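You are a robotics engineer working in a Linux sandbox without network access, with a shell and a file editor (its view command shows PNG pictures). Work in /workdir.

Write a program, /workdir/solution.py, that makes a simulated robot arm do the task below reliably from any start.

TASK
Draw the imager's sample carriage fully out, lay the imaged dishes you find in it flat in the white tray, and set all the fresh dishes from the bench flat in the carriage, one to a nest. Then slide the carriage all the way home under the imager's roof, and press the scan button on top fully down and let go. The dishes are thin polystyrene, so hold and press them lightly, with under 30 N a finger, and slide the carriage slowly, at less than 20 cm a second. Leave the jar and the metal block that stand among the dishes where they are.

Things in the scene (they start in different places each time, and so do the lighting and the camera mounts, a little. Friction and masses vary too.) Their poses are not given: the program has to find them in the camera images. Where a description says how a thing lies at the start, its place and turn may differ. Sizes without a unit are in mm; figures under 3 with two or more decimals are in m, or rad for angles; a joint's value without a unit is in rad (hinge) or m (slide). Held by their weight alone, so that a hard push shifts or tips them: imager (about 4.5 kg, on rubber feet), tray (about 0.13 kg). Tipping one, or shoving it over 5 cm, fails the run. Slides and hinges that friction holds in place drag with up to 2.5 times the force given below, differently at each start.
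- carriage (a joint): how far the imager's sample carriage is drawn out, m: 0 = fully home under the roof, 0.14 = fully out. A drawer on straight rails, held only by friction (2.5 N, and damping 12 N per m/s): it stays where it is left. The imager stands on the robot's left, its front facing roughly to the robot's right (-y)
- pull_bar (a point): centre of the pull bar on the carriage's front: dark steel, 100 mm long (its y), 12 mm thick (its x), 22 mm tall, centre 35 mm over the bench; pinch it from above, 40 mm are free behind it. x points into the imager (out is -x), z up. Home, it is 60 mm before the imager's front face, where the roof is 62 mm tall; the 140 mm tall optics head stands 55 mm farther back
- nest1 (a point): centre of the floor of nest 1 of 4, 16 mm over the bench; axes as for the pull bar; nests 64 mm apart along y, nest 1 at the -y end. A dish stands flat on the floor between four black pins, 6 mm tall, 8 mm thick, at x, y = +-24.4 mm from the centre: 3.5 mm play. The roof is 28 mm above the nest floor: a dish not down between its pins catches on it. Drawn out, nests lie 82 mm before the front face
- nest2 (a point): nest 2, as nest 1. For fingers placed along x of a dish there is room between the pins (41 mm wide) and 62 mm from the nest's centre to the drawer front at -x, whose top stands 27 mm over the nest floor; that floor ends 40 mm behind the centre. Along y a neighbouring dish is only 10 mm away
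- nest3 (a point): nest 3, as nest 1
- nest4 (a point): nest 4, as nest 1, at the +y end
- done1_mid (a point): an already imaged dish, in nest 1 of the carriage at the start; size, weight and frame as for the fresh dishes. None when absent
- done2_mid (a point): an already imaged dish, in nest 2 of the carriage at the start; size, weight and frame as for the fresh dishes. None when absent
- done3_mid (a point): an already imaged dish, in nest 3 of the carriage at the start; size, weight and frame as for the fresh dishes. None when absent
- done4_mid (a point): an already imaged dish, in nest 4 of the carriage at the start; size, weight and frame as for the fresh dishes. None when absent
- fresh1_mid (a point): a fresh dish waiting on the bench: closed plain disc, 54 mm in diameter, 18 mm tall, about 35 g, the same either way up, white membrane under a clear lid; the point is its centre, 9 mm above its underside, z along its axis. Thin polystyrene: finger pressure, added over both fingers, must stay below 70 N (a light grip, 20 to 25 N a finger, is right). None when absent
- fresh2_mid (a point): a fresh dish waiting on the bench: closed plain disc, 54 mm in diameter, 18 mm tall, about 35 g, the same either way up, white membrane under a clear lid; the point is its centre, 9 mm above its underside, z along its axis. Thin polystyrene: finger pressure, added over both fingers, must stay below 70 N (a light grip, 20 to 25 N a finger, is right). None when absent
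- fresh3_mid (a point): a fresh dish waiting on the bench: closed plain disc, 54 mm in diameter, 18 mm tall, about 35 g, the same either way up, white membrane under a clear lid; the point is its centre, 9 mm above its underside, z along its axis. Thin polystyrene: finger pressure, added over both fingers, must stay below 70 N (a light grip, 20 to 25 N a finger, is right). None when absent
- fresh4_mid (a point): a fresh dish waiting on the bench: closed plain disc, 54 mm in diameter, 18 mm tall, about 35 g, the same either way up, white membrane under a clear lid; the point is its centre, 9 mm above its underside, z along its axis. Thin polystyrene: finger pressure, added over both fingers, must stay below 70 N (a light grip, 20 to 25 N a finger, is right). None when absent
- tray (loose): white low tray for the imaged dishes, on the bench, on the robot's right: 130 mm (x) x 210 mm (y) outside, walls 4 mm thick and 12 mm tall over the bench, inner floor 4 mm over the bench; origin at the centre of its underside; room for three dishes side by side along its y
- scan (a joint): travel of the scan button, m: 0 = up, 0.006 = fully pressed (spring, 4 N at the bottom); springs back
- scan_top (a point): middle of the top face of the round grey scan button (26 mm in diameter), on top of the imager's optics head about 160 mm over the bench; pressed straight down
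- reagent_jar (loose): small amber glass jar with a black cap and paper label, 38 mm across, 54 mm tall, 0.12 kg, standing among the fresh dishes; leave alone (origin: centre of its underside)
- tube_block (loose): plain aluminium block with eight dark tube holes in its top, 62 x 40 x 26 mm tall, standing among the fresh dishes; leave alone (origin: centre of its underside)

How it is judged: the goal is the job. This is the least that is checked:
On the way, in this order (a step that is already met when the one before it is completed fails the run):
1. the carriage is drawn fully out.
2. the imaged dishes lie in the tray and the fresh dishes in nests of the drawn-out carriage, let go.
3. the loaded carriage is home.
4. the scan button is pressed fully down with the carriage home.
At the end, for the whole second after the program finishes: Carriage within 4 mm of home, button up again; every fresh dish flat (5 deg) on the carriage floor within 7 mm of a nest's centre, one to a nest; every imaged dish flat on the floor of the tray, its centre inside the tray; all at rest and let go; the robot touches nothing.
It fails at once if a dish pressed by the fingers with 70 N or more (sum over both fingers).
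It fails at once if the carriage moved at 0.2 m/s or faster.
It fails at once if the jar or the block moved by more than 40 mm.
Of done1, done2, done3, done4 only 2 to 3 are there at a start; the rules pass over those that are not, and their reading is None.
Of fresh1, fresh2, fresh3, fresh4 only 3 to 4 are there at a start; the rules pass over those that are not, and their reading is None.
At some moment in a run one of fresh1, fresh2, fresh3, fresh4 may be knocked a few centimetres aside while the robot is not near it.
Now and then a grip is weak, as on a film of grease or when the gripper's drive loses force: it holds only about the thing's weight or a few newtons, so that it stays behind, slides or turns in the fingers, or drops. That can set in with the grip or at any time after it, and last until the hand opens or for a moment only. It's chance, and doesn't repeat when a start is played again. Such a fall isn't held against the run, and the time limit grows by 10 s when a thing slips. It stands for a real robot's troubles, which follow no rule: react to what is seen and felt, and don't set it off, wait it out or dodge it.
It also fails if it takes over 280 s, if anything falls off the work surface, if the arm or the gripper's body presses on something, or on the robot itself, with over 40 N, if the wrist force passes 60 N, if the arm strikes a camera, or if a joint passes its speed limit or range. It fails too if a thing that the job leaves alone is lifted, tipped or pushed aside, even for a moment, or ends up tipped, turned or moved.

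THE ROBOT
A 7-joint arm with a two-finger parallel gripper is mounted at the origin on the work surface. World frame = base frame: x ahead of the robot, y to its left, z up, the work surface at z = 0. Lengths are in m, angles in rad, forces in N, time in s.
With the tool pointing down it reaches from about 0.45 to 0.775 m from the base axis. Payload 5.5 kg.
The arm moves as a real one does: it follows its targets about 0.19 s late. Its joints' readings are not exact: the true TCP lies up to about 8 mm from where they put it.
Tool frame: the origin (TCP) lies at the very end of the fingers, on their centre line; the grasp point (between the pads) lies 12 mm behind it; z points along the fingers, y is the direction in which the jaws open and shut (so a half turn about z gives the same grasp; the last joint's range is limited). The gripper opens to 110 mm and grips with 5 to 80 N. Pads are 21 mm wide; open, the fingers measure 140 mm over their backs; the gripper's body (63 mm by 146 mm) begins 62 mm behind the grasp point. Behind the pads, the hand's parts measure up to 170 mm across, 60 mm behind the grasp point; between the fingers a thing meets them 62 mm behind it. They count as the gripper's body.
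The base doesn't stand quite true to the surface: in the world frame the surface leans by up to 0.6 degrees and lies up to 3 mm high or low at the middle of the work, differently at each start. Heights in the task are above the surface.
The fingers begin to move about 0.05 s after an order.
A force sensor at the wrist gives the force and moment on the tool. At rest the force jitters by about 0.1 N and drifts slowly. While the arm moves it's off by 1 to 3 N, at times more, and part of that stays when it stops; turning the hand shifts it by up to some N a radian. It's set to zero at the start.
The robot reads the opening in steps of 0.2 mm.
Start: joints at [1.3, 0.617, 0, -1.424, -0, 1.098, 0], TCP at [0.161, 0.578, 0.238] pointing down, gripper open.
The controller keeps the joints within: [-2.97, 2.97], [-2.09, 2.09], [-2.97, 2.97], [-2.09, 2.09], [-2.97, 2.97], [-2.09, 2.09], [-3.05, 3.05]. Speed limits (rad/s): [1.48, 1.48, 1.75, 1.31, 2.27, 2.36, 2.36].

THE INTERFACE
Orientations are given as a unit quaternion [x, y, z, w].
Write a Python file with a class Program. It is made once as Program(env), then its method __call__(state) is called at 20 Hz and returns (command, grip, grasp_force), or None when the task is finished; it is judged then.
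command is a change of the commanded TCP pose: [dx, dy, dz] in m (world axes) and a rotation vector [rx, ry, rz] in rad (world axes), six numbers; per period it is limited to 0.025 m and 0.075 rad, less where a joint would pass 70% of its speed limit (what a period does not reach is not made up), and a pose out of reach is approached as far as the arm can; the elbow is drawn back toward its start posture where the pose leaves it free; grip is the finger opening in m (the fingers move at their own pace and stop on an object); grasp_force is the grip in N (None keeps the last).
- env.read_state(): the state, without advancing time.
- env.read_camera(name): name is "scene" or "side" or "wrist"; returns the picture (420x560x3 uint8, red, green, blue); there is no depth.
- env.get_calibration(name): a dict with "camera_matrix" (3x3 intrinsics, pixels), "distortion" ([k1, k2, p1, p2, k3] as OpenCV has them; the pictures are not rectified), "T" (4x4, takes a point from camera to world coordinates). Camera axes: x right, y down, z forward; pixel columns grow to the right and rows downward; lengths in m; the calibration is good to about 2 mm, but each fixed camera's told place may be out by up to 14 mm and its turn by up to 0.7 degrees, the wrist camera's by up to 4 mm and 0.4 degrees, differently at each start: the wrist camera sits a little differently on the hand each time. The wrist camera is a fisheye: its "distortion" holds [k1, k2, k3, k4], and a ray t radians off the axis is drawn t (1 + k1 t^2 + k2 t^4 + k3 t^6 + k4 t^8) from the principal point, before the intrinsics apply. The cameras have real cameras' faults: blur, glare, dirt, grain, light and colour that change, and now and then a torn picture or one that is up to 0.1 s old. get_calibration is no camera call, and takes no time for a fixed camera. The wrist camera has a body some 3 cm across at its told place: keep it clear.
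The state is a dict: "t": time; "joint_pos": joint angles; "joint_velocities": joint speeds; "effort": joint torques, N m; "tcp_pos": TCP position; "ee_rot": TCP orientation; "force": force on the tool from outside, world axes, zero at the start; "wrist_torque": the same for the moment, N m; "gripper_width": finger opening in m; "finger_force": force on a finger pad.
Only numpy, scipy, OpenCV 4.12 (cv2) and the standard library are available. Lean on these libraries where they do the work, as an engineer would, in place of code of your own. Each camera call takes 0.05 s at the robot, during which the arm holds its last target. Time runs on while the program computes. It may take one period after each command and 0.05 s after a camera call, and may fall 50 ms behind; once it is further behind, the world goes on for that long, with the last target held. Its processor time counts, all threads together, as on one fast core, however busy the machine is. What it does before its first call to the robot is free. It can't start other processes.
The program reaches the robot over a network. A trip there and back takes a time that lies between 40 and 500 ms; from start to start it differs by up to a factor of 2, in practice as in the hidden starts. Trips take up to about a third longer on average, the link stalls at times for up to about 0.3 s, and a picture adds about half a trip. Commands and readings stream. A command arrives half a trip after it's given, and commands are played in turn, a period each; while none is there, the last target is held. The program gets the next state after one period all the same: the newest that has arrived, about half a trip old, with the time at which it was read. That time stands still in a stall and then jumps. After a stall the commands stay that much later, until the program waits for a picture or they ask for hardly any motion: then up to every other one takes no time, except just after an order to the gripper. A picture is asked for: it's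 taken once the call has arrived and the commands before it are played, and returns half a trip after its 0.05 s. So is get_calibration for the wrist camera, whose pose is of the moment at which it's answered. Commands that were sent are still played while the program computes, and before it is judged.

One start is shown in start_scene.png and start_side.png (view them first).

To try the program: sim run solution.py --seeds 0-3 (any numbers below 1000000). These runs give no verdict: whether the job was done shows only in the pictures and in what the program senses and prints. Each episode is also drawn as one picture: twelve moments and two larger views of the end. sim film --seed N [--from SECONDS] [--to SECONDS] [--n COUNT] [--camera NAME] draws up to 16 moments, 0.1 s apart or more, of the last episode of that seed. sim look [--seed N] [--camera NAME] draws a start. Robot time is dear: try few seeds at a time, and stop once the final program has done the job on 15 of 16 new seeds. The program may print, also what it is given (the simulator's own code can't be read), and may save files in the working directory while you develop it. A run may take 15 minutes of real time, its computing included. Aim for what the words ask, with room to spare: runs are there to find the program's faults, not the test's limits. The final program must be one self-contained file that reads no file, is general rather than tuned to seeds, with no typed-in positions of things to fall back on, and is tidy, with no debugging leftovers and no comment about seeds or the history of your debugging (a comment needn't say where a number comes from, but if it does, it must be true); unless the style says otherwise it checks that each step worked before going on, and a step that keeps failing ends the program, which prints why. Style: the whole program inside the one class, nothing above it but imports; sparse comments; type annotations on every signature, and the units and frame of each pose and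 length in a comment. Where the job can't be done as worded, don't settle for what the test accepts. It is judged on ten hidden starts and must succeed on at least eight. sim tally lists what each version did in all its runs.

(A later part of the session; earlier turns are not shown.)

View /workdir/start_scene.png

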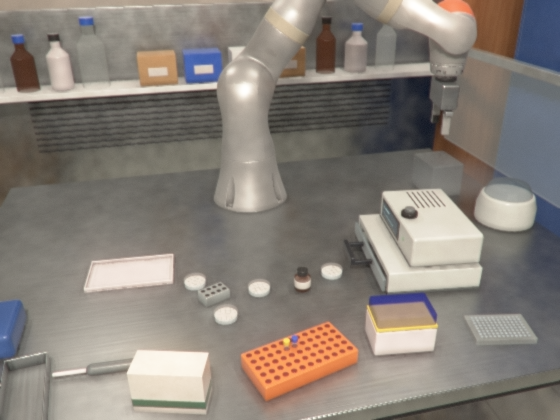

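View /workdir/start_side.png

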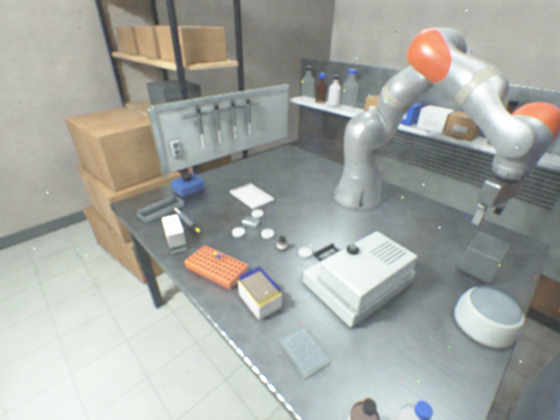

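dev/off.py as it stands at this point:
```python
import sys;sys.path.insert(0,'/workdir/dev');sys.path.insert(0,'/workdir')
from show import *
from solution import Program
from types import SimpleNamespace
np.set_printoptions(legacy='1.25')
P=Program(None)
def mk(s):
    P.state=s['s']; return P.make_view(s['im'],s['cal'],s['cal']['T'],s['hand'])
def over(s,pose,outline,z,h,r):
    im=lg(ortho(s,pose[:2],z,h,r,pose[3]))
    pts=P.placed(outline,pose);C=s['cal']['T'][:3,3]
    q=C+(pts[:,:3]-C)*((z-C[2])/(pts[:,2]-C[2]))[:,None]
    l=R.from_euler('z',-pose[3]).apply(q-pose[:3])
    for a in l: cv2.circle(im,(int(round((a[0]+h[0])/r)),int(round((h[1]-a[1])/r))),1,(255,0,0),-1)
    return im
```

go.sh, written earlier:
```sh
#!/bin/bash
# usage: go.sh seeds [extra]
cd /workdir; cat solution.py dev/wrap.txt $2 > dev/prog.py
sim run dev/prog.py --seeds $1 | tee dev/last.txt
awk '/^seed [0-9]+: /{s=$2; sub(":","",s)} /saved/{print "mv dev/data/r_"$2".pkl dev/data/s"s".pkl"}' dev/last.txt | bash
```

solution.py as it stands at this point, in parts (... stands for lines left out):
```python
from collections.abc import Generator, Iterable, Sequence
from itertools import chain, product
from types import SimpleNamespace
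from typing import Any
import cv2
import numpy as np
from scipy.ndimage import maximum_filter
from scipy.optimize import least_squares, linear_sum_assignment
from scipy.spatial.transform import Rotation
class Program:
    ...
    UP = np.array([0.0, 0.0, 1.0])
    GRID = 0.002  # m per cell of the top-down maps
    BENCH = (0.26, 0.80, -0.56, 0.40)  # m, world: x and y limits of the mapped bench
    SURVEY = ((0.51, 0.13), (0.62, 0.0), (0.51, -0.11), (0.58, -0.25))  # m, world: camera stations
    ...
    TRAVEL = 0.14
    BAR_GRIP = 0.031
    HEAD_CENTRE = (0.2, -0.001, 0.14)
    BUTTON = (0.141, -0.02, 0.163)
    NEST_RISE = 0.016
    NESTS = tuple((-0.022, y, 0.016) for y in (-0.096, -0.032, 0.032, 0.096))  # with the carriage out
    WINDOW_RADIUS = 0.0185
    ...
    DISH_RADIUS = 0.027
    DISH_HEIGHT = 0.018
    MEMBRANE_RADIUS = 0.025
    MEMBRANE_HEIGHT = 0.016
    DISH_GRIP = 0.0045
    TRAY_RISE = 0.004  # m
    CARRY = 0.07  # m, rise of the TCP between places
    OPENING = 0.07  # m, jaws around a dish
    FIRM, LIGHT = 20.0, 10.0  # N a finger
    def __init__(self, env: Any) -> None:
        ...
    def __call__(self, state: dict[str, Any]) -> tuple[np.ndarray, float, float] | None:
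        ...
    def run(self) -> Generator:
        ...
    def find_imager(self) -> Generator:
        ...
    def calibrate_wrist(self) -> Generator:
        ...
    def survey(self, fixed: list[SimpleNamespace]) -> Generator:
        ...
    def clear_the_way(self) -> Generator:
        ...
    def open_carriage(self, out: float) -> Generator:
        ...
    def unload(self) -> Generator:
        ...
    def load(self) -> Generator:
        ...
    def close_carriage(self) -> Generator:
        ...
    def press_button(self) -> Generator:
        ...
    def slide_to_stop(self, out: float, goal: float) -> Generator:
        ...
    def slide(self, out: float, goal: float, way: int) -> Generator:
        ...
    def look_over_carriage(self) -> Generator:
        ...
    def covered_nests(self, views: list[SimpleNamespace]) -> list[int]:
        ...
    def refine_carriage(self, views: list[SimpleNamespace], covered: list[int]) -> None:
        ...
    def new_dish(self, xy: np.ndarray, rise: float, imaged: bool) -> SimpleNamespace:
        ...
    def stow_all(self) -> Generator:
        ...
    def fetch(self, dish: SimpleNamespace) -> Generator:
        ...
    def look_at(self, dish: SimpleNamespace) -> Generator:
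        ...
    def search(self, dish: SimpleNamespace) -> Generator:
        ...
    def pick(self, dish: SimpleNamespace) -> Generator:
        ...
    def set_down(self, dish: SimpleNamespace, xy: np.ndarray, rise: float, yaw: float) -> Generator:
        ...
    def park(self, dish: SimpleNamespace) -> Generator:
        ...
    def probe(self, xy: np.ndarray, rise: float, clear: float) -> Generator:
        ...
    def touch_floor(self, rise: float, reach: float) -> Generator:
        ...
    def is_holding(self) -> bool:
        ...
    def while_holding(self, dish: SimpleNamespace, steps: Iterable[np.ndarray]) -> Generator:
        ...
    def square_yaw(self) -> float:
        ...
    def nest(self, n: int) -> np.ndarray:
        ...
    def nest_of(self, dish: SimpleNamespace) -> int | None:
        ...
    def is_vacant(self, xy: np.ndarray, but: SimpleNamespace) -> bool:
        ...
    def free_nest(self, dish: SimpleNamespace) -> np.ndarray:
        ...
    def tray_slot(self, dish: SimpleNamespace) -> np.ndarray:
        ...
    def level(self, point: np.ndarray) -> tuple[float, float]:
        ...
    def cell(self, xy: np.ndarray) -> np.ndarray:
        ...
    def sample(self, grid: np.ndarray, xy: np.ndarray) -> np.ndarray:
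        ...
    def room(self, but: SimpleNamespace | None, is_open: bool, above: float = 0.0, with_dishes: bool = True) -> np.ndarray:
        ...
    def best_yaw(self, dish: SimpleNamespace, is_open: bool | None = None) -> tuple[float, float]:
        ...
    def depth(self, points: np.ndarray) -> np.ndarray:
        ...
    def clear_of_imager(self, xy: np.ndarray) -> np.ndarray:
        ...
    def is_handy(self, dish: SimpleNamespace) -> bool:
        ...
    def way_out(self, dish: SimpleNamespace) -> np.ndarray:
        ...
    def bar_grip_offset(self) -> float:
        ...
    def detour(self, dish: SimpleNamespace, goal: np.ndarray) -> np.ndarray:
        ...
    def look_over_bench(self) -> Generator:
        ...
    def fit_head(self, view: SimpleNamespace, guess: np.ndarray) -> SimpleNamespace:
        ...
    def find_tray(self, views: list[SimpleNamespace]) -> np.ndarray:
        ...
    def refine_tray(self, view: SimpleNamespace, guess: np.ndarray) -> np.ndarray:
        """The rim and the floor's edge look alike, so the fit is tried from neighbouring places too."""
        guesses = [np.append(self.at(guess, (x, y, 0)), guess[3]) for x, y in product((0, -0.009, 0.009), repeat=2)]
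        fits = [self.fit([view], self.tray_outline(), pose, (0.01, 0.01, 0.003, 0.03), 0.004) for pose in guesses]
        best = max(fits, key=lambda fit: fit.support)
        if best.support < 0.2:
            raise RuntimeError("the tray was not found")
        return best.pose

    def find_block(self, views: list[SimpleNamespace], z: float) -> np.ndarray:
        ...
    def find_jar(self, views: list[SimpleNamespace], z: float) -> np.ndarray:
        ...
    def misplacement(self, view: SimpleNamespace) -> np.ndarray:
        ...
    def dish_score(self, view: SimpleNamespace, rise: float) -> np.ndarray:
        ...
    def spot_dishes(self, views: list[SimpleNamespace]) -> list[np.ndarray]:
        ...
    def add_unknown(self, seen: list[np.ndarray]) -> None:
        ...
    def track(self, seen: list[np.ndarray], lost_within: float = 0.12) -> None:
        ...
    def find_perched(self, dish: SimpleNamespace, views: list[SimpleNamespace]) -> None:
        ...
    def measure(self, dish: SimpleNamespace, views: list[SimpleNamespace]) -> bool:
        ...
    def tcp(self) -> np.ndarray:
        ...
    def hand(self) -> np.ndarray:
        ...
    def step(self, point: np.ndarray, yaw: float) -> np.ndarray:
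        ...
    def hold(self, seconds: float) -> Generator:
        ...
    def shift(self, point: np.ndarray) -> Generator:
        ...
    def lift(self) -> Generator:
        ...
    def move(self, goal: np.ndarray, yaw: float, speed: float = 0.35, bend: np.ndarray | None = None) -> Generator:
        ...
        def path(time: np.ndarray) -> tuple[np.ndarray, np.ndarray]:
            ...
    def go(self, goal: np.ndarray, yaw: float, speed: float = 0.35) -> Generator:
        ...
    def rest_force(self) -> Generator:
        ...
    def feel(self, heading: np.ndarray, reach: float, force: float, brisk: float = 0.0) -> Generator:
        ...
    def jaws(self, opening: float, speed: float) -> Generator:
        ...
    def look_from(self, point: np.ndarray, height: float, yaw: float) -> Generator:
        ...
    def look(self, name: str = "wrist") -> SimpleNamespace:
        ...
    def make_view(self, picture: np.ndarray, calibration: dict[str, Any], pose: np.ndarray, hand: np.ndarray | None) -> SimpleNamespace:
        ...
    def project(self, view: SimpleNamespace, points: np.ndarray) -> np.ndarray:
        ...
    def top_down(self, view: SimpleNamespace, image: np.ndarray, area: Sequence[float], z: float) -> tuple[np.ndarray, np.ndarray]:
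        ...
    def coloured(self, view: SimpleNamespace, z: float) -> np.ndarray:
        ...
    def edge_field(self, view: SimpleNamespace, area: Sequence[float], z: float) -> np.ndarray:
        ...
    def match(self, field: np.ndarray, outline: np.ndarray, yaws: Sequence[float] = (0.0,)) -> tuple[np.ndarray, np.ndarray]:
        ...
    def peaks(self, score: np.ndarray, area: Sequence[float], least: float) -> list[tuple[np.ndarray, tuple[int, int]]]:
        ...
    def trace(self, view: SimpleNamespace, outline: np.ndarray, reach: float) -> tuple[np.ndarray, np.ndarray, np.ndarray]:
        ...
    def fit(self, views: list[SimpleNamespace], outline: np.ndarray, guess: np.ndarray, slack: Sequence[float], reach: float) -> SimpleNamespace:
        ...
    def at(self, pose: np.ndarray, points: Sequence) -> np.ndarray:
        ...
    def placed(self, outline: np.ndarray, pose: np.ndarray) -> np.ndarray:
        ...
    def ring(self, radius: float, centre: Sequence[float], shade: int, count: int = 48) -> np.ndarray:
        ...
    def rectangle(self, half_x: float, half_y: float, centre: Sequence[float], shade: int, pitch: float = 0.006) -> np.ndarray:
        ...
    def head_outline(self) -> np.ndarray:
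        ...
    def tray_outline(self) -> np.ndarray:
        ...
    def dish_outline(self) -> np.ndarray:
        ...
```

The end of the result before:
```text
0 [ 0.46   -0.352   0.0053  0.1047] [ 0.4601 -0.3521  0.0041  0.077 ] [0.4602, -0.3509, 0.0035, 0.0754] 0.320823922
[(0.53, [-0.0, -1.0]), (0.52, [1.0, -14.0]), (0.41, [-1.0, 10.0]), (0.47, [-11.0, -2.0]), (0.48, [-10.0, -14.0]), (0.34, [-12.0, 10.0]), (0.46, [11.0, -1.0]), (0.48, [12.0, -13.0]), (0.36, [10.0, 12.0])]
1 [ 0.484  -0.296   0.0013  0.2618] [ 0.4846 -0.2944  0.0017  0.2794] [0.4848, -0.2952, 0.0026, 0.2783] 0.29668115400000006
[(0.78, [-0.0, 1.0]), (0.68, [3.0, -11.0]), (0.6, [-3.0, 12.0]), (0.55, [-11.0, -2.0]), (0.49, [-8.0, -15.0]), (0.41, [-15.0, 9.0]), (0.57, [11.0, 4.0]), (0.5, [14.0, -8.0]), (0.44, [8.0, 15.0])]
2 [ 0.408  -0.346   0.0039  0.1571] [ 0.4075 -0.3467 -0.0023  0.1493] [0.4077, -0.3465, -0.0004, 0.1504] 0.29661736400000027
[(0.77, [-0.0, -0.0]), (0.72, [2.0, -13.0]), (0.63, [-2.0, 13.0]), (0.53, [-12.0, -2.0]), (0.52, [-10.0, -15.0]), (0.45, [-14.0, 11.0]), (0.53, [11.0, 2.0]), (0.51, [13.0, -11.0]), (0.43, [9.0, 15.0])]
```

```bash
cd /workdir; python3 - <<'EOF'
s=open('solution.py').read()
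s=s.replace("best = max(fits, key=lambda fit: fit.support)\n","best = max(fits, key=lambda fit: fit.support + 0.05 * (fit is fits[0]))\n")
open('solution.py','w').write(s)
EOF
time dev/go.sh 0,1,4 2>&1 | cut -c1-260
```

```text
seed 0: ran (200.14 s, 3.38 s of it while the program computed)
  peaks (forces smoothed over 0.04 s; joint_speed as a share of its limit): {'wrist_N': 16.25, 'joint_speed': 0.56}
  printed:
    saved 91736
      2.5 fit fit_head d [-3.1  0.4  9.6 18.6] sup 0.75 1.00
      4.1 fit fit_head d [ 1.  -0.  -1.2  1.6] sup 0.73 0.95
      7.6 fit fit_head d [-0.8  6.4 -0.5 -0.9] sup 0.67 0.91
      16.5 tray [ 0.46   -0.352   0.0078  0.1047] [ 0.4603 -0.3522  0.0048  0.0777]
      16.5 imager [0.5196 0.2368 0.0087 1.3716] block [ 0.596  -0.152   0.0078  1.2217] jar [ 0.584 -0.002] {'scene': array([ 0.022, -0.012,  0.   ]), 'side': array([-0.004, -0.016,  0.   ])} ['F(672.0 62.0 r0.0 flat)', 'F(520.0 -70.0 r0.0 flat)', 'F(428.0 60.
      29.5 feel 2.7s hit moved 6.3 rise 30.0 doubt 3.9
      30.9 slide (0.14118090782044254, True)
      33.8 covered [0, 2]
      33.8 fit refine_carriage d [ 0.5  1.1 -1.3 -2.4] sup 0.92 0.82
      33.8 fit measure d [-1.6  2.5 -0.  -0. ] sup 0.37 0.96
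      33.8 fit measure d [ 2.1  1.8 -0.   0. ] sup 0.30 1.00
      33.8 pick I(484.0 221.6 r16.0 flat) [-0.202  0.01 ]
      42.3 feel 6.6s hit moved 13.4 rise 13.2 doubt 3.4
    The dish is not in the fingers.
      43.9 search I(484.0 221.5 r16.0 flat lost)
    A dish is not where it should be; looking for it.
      47.4 covered [0, 2]
      60.4 feel 10.5s hit moved 21.7 rise 33.7 doubt 0.7
      61.1 searched I(484.0 221.6 r16.0 flat)
      61.1 pick I(484.0 221.6 r16.0 flat) [-0.202  0.01 ]
      78.2 feel 9.0s hit moved 24.3 rise 8.3 doubt 3.8
      82.0 feel 2.9s hit moved 5.1 rise 3.6 doubt 3.8
      83.7 fit measure d [-0.1 -3.1  0.  -0. ] sup 0.60 1.00
      83.7 set_down [ 0.4568 -0.3073] True I(456.8 -310.4 r4.0 flat seen)
      83.7 pick I(609.5 195.9 r16.0 flat) [-0.202  0.01 ]
      90.1 feel 2.5s hit moved 4.6 rise 16.2 doubt 1.2
      102.3 feel 5.5s hit moved 17.9 rise 8.8 doubt 0.8
      104.3 fit measure d [-0.7 -0.2 -0.  -0. ] sup 0.38 1.00
      104.3 set_down [ 0.4638 -0.397 ] True I(463.8 -397.0 r4.0 flat)
      108.8 covered []
      108.8 fit refine_carriage d [-0.2 -0.   0.6  0.1] sup 0.89 0.90
      110.7 fit measure d [ 0.8 -0.4  0.  -0. ] sup 1.00 1.00
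      110.7 pick F(672.8 63.6 r0.0 flat seen) [-0.255  0.023]
      115.1 feel 2.0s hit moved 3.6 rise 0.7 doubt 0.9
      123.2 feel 3.9s hit moved 17.6 rise 20.3 doubt 0.4
      125.2 fit measure d [ 1.6 -1.9  0.   0. ] sup 0.29 1.00
      125.2 set_down [0.6093 0.1959] True F(609.3 195.9 r16.0 flat)
      127.2 fit measure d [-5.5  1.8 -0.  -0. ] sup 0.12 1.00
      127.2 search F(428.0 60.0 r0.0 flat)
    A dish is not where it should be; looking for it.
      131.2 fit measure d [-0.   0.2 -0.  -0. ] sup 0.78 0.77
      131.2 covered [0, 3]
      132.4 fit measure d [-0.4 -0.2  0.  -0. ] sup 1.00 0.48
      132.4 fit measure d [ 0. -0. -0. -0.] sup 0.78 0.77
      132.4 searched F(358.0 70.2 r0.0 flat seen)
      132.4 pick F(358.0 70.2 r0.0 flat seen) [-0.243  0.052]
      141.5 feel 2.5s hit moved 10.4 rise 27.5 doubt 0.5
      143.5 fit measure d [ 1.3 -1.6  0.   0. ] sup 0.29 1.00
    A dish did not settle as expected.
      143.5 set_down [0.5466 0.2087] False F(546.6 208.7 r16.0 lost)
      143.5 search F(546.6 208.7 r16.0 lost)
    A dish is not where it should be; looking for it.
      146.8 fit find_perched d [ 4.2 10.4 17.5 -0. ] sup 0.28 1.00
      146.8 covered [0, 1]
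      159.8 feel 10.5s hit moved 21.2 rise 33.8 doubt 0.5
      160.6 searched F(546.6 208.7 r16.0 flat stowed)
      162.4 fit measure d [-0.3  0.3  0.  -0. ] sup 0.96 1.00
      162.4 pick F(521.7 -73.7 r0.0 flat seen) [-0.228  0.024]
      174.3 feel 5.1s hit moved 17.6 rise 20.5 doubt 0.6
      176.3 fit measure d [ 1.6 -2.  -0.   0. ] sup 0.29 1.00
      176.3 set_down [0.4839 0.2215] True F(483.9 221.5 r16.0 flat)
      178.9 covered [0, 1, 2]
      187.5 feel 1.8s hit moved 4.7 rise 31.5 doubt 0.5
      188.8 slide (0.0003618575251463658, True)
      191.2 fit fit_head d [-0.2  0.4  3.4  1.7] sup 0.69 0.88
      194.8 feel 1.7s hit moved 6.7 rise 162.3 doubt 0.6
      197.3 feel 2.5s hit moved 4.6 rise 156.4 doubt 0.6
    Done: dishes swapped, carriage home, scan button pressed.
seed 1: ran (188.08 s, 2.08 s of it while the program computed)
  peaks (forces smoothed over 0.04 s; joint_speed as a share of its limit): {'wrist_N': 19.13, 'joint_speed': 0.56}
  printed:
    saved 49292
      2.6 fit fit_head d [-1.4  0.9  4.9  6.4] sup 0.71 0.85
      4.2 fit fit_head d [-1.8 -1.3 -1.9 -9.1] sup 0.67 0.95
      7.9 fit fit_head d [ 3.7  4.7 -3.1 -5.5] sup 0.66 0.97
      16.3 tray [ 0.484  -0.296   0.0022  0.2618] [ 0.4841 -0.2953  0.0017  0.2792]
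      16.3 imager [0.5001 0.1668 0.0024 1.7444] block [ 0.574  -0.17    0.0022  1.5708] jar [0.588 0.   ] {'scene': array([-0.018,  0.002,  0.   ]), 'side': array([ 0.   , -0.006,  0.   ])} ['F(546.0 -64.0 r0.0 flat)', 'F(708.0 -88.0 r0.0 flat)', 'F(466.0 -18.
      28.4 feel 2.4s hit moved 7.2 rise 30.9 doubt 3.9
      29.8 slide (0.14209088373557427, True)
      32.6 covered [1, 2, 3]
      32.6 fit refine_carriage d [0.3 0.4 1.4 0. ] sup 0.79 1.00
      32.6 fit measure d [ 0.4  1.1 -0.  -0. ] sup 0.61 1.00
      32.6 fit measure d [-1.   0.2  0.   0. ] sup 0.50 1.00
      32.6 fit measure d [ 3.1 -0.2 -0.  -0. ] sup 0.50 0.60
      32.6 pick I(536.4 150.0 r16.0 flat seen) [0.174 0.01 ]
      41.0 feel 6.3s hit moved 11.7 rise 14.9 doubt 3.4
      52.5 feel 5.9s hit moved 20.5 rise 10.3 doubt 2.9
      56.2 feel 2.9s hit moved 4.7 rise 6.0 doubt 2.9
      58.0 fit measure d [ 1.2 -3.7 -0.  -0. ] sup 0.73 1.00
      58.0 set_down [ 0.4664 -0.2338] True I(467.6 -237.5 r4.0 flat seen)
      58.0 pick I(473.0 137.9 r16.0 flat) [0.174 0.01 ]
      70.7 feel 4.0s hit moved 18.2 rise 8.7 doubt 1.0
      73.0 fit measure d [ 0.  -1.4 -0.  -0. ] sup 0.92 1.00
      73.0 set_down [ 0.5017 -0.3568] True I(501.7 -358.3 r4.0 flat seen)
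      73.0 pick I(410.0 126.9 r16.0 flat) [0.174 0.01 ]
      79.6 feel 2.8s hit moved 4.9 rise 15.8 doubt 1.1
      89.8 feel 4.8s hit moved 18.3 rise 8.3 doubt 0.8
      92.0 fit measure d [ 0.4 -2.3 -0.  -0. ] sup 0.75 1.00
      92.0 set_down [ 0.4841 -0.2953] True I(484.5 -297.6 r4.0 flat seen)
      95.8 covered []
      95.8 fit refine_carriage d [0.7 0.8 0.2 2.1] sup 0.66 0.91
      97.5 fit measure d [ 0.6 -1.1 -0.   0. ] sup 0.98 1.00
      97.5 pick F(466.6 -21.1 r0.0 flat seen) [0.566 0.017]
      108.5 feel 4.1s hit moved 18.6 rise 20.2 doubt 0.9
      110.6 fit measure d [ 2.6 -0.6 -0.   0. ] sup 0.42 1.00
      110.6 set_down [0.5998 0.161 ] True F(599.8 161.0 r16.0 flat)
      112.5 fit measure d [ 2.6  0.4 -0.   0. ] sup 0.50 1.00
      112.5 search F(400.0 -40.0 r0.0 flat)
    A dish is not where it should be; looking for it.
      116.2 fit measure d [ 2.3 -2.7 -0.   0. ] sup 0.54 0.97
      116.2 covered [0]
      117.5 fit measure d [ 3.1 -3.6 -0.  -0. ] sup 0.56 1.00
      117.5 searched F(403.1 -39.6 r0.0 flat seen)
      117.5 pick F(403.1 -39.6 r0.0 flat seen) [0.164 0.04 ]
      127.7 feel 4.0s hit moved 17.8 rise 20.4 doubt 0.6
      129.8 fit measure d [-0.9 -0.1 -0.   0. ] sup 0.33 1.00
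      129.8 set_down [0.5368 0.1498] True F(536.8 149.8 r16.0 flat)
      131.5 fit measure d [-1.  -1.6 -0.   0. ] sup 0.98 1.00
      131.5 pick F(547.0 -65.6 r0.0 flat seen) [0.23  0.021]
      142.1 feel 3.9s hit moved 17.5 rise 20.5 doubt 0.5
      144.1 fit measure d [ 1.9  0.4 -0.   0. ] sup 0.33 1.00
      144.1 set_down [0.4738 0.1386] True F(473.8 138.6 r16.0 flat)
      146.0 fit measure d [ 0.3 -1.  -0.   0. ] sup 0.98 1.00
      146.0 pick F(708.3 -89.0 r0.0 flat seen) [0.137 0.042]
      151.9 feel 3.3s hit moved 5.8 rise -0.3 doubt 1.4
      161.9 feel 4.3s hit moved 17.3 rise 20.7 doubt 0.5
      164.0 fit measure d [ 2.4  0.6 -0.  -0. ] sup 0.46 1.00
      164.0 set_down [0.4108 0.1274] True F(410.8 127.4 r16.0 flat)
      166.2 covered [0, 1, 2, 3]
      175.0 feel 1.9s hit moved 5.1 rise 31.5 doubt 0.5
      176.4 slide (3.8786020442412185e-05, True)
      178.8 fit fit_head d [-0.7  1.7  0.8 -3.1] sup 0.67 0.88
      182.6 feel 1.7s hit moved 6.3 rise 162.7 doubt 0.7
      185.2 feel 2.6s hit moved 4.6 rise 156.7 doubt 0.7
    Done: dishes swapped, carriage home, scan button pressed.
seed 4: ran (177.02 s, 1.91 s of it while the program computed)
  peaks (forces smoothed over 0.04 s; joint_speed as a share of its limit): {'wrist_N': 18.89, 'joint_speed': 0.53}
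  printed:
    saved 89290
      2.5 fit fit_head d [2.  0.8 2.8 5.5] sup 0.80 0.82
      4.3 fit fit_head d [ 0.1 -0.7 -1.4 -5.8] sup 0.80 0.98
      7.9 fit fit_head d [-0.3  0.2 -0.9 -9.4] sup 0.73 0.94
      16.3 tray [ 0.492  -0.414   0.0014 -0.2094] [ 0.4922 -0.4126  0.0034 -0.2285]
      16.3 imager [0.4662 0.1557 0.0016 1.3941] block [ 0.468  -0.114   0.0014  1.3963] jar [0.526 0.012] {'scene': array([0., 0., 0.]), 'side': array([-0.004, -0.002,  0.   ])} ['F(568.0 -178.0 r0.0 flat)', 'F(502.0 86.0 r0.0 flat)', 'F(438.0 -224.0 r0.0 flat
      21.4 fit measure d [-0.1  0.3  0.   0. ] sup 0.96 1.00
      21.4 pick F(501.9 88.3 r0.0 flat seen) [-0.873  0.02 ]
      27.6 feel 3.9s hit moved 7.5 rise 3.5 doubt 3.6
      37.0 feel 4.6s hit moved 19.5 rise 4.2 doubt 1.4
      39.3 fit measure d [ 4.3  0.  -0.   0. ] sup 0.85 1.00
      39.3 set_down [ 0.606 -0.028] True F(610.3 -28.0 r0.0 flat seen)
      50.1 feel 2.1s hit moved 6.9 rise 30.5 doubt 1.0
      51.4 slide (0.14186160706601808, True)
      54.1 covered [0, 1]
      54.1 fit refine_carriage d [ 0.2  1.7 -4.7 -0.1] sup 0.92 0.75
      54.1 fit measure d [-1.1  0.  -0.   0. ] sup 0.46 1.00
      54.1 fit measure d [ 0.9  1.1 -0.  -0. ] sup 0.52 1.00
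      54.1 pick I(493.7 128.3 r16.0 flat) [-0.177  0.01 ]
      71.7 feel 9.1s hit moved 27.5 rise 3.8 doubt 3.1
      73.2 feel 0.6s hit moved 0.4 rise 3.8 doubt 3.1
      75.1 fit measure d [-0.3 -3.1 -0.  -0. ] sup 0.69 1.00
      82.5 feel 5.9s hit moved 11.4 rise 22.0 doubt 0.7
      83.3 set_down [ 0.5024 -0.3687] True I(502.2 -371.8 r4.0 flat seen)
      83.3 pick I(556.7 117.0 r16.0 flat) [-0.177  0.01 ]
      97.2 feel 3.7s hit moved 17.3 rise 9.3 doubt 0.8
      99.3 fit measure d [-0.5 -3.6 -0.   0. ] sup 0.71 1.00
      99.3 set_down [ 0.482  -0.4564] True I(481.6 -460.0 r4.0 flat seen)
      103.7 covered []
      103.7 fit refine_carriage d [ 0.3 -0.1 -3.7  0.1] sup 0.88 0.88
      105.5 fit measure d [ 0.7  0.5  0.  -0. ] sup 1.00 1.00
      105.5 pick F(606.7 -27.5 r0.0 flat seen) [-0.394  0.021]
      111.5 feel 3.6s hit moved 4.5 rise -0.0 doubt 1.0
      120.5 feel 4.5s hit moved 18.2 rise 19.9 doubt 0.6
      122.5 fit measure d [ 2.1  0.1 -0.  -0. ] sup 0.48 1.00
      122.5 set_down [0.557  0.1169] True F(557.0 116.9 r16.0 flat)
      124.4 fit measure d [-0.  -1.4 -0.  -0. ] sup 1.00 1.00
      124.4 pick F(568.0 -179.4 r0.0 flat seen) [-0.219  0.079]
      135.3 feel 3.8s hit moved 18.1 rise 20.2 doubt 0.7
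      137.3 fit measure d [ 1.7  0.1 -0.   0. ] sup 0.42 1.00
      137.3 set_down [0.494  0.1282] True F(494.0 128.2 r16.0 flat)
      139.4 fit measure d [-1.2 -0.5 -0.  -0. ] sup 0.98 1.00
      139.4 pick F(436.8 -228.5 r0.0 flat seen) [-0.22   0.022]
      151.5 feel 4.1s hit moved 18.5 rise 20.3 doubt 0.9
      153.4 fit measure d [ 1.3 -0.8 -0.  -0. ] sup 0.50 1.00
      153.4 set_down [0.431  0.1394] True F(431.0 139.4 r16.0 flat)
      155.8 covered [0, 1, 2]
      164.2 feel 1.6s hit moved 4.4 rise 31.4 doubt 0.8
      165.6 slide (0.0006560698128739125, True)
      168.0 fit fit_head d [ 0.6  1.   0.1 -0. ] sup 0.91 0.87
      171.8 feel 1.8s hit moved 7.1 rise 161.9 doubt 0.9
      174.2 feel 2.4s hit moved 4.5 rise 156.0 doubt 0.9
    Done: dishes swapped, carriage home, scan button pressed.
seed 0 drawn, picture: /workdir/pics/film_16_0.png
seed 1 drawn, picture: /workdir/pics/film_16_1.png
seed 4 drawn, picture: /workdir/pics/film_16_4.png
3 run

real	2m14.247s
user	0m0.046s
sys	0m0.007s
```

View /workdir/pics/film_16_0.png

View /workdir/pics/film_16_4.png

```bash
cd /workdir; sim tally | tail -3; cat > dev/t10.py <<'EOF'
from off import *
ims=[]
sh,L=load(1)
for s in sh:
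    t=s['s']['t']
    if s['who'][0]=='look_at' and 110<t<118 or (s['who'][0]=='search'):
        ims.append(lg(ortho(s,(0.403,-0.04),0.018,(0.06,0.06),0.0005)))
ims.append(0*ims[0])
for k in (0,1,4):
  sh,L=load(k)
  for s in [s for s in sh if s['who'][0]=='look_over_carriage'][-2:]+[s for s in sh if s['who'][0]=='set_down'][-1:]:
    p=s['imager'];im=ortho(s,P.at(p,(-0.022,0,0))[:2],p[2]+0.032,(0.14,0.06),0.0005,p[3]-np.pi/2)
    im=lg(im) if k==1 else im
    for y in(-0.096,-0.032,0.032,0.096): cv2.circle(im,(int((0.14+y)/0.0005),120),50,(255,0,0),1)
    ims.append(im)
sheet(ims[:5],'dev/a.png',5);sheet(ims[6:],'dev/b.png',3)
EOF
python3 dev/t10.py
```

View /workdir/dev/a.png

View /workdir/dev/b.png

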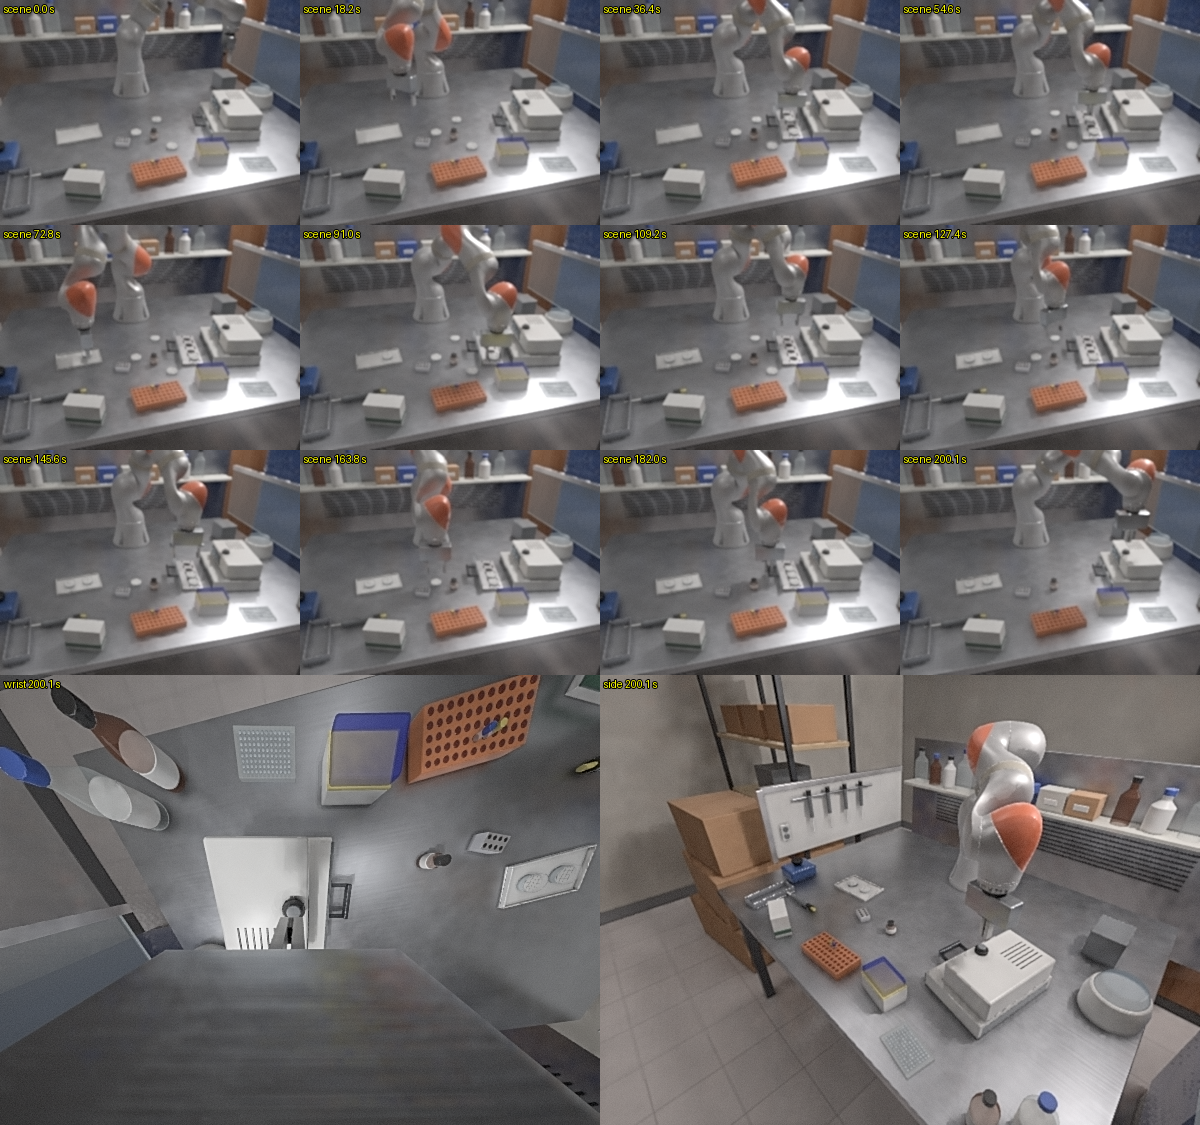

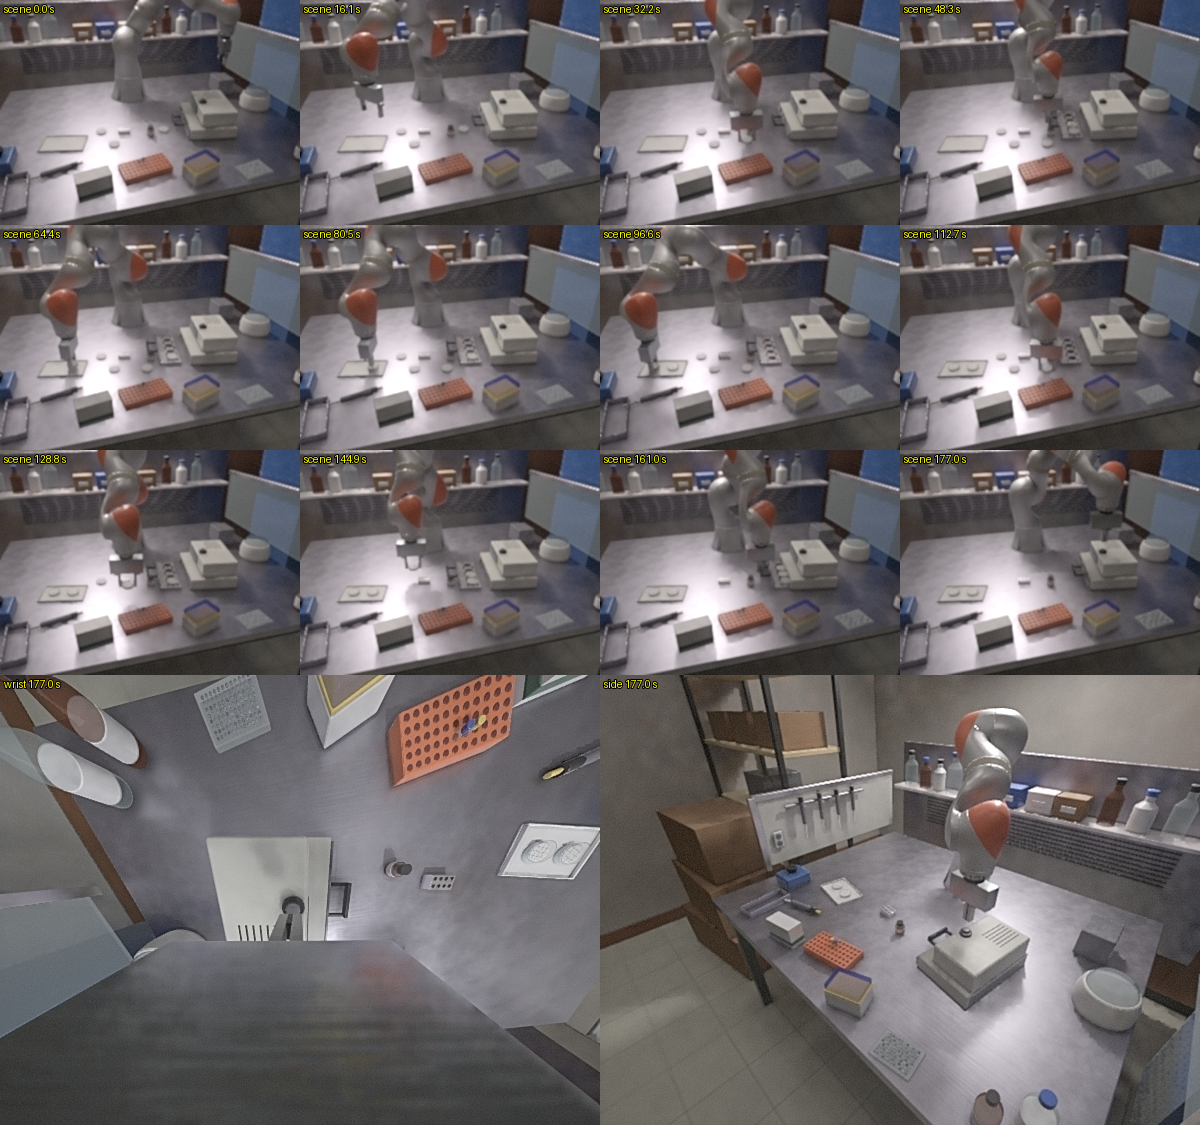

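```text
version 6, dev/prog.py: 3 runs, on seeds 0-2; peak wrist force 20 N, highest fall 0 mm, largest shift of a thing to be left alone 0 mm
version 7, dev/prog.py: 3 runs, on seeds 0-1,4; peak wrist force 19 N, highest fall 1 mm, largest shift of a thing to be left alone 0 mm
The program as it stands hasn't run.
```

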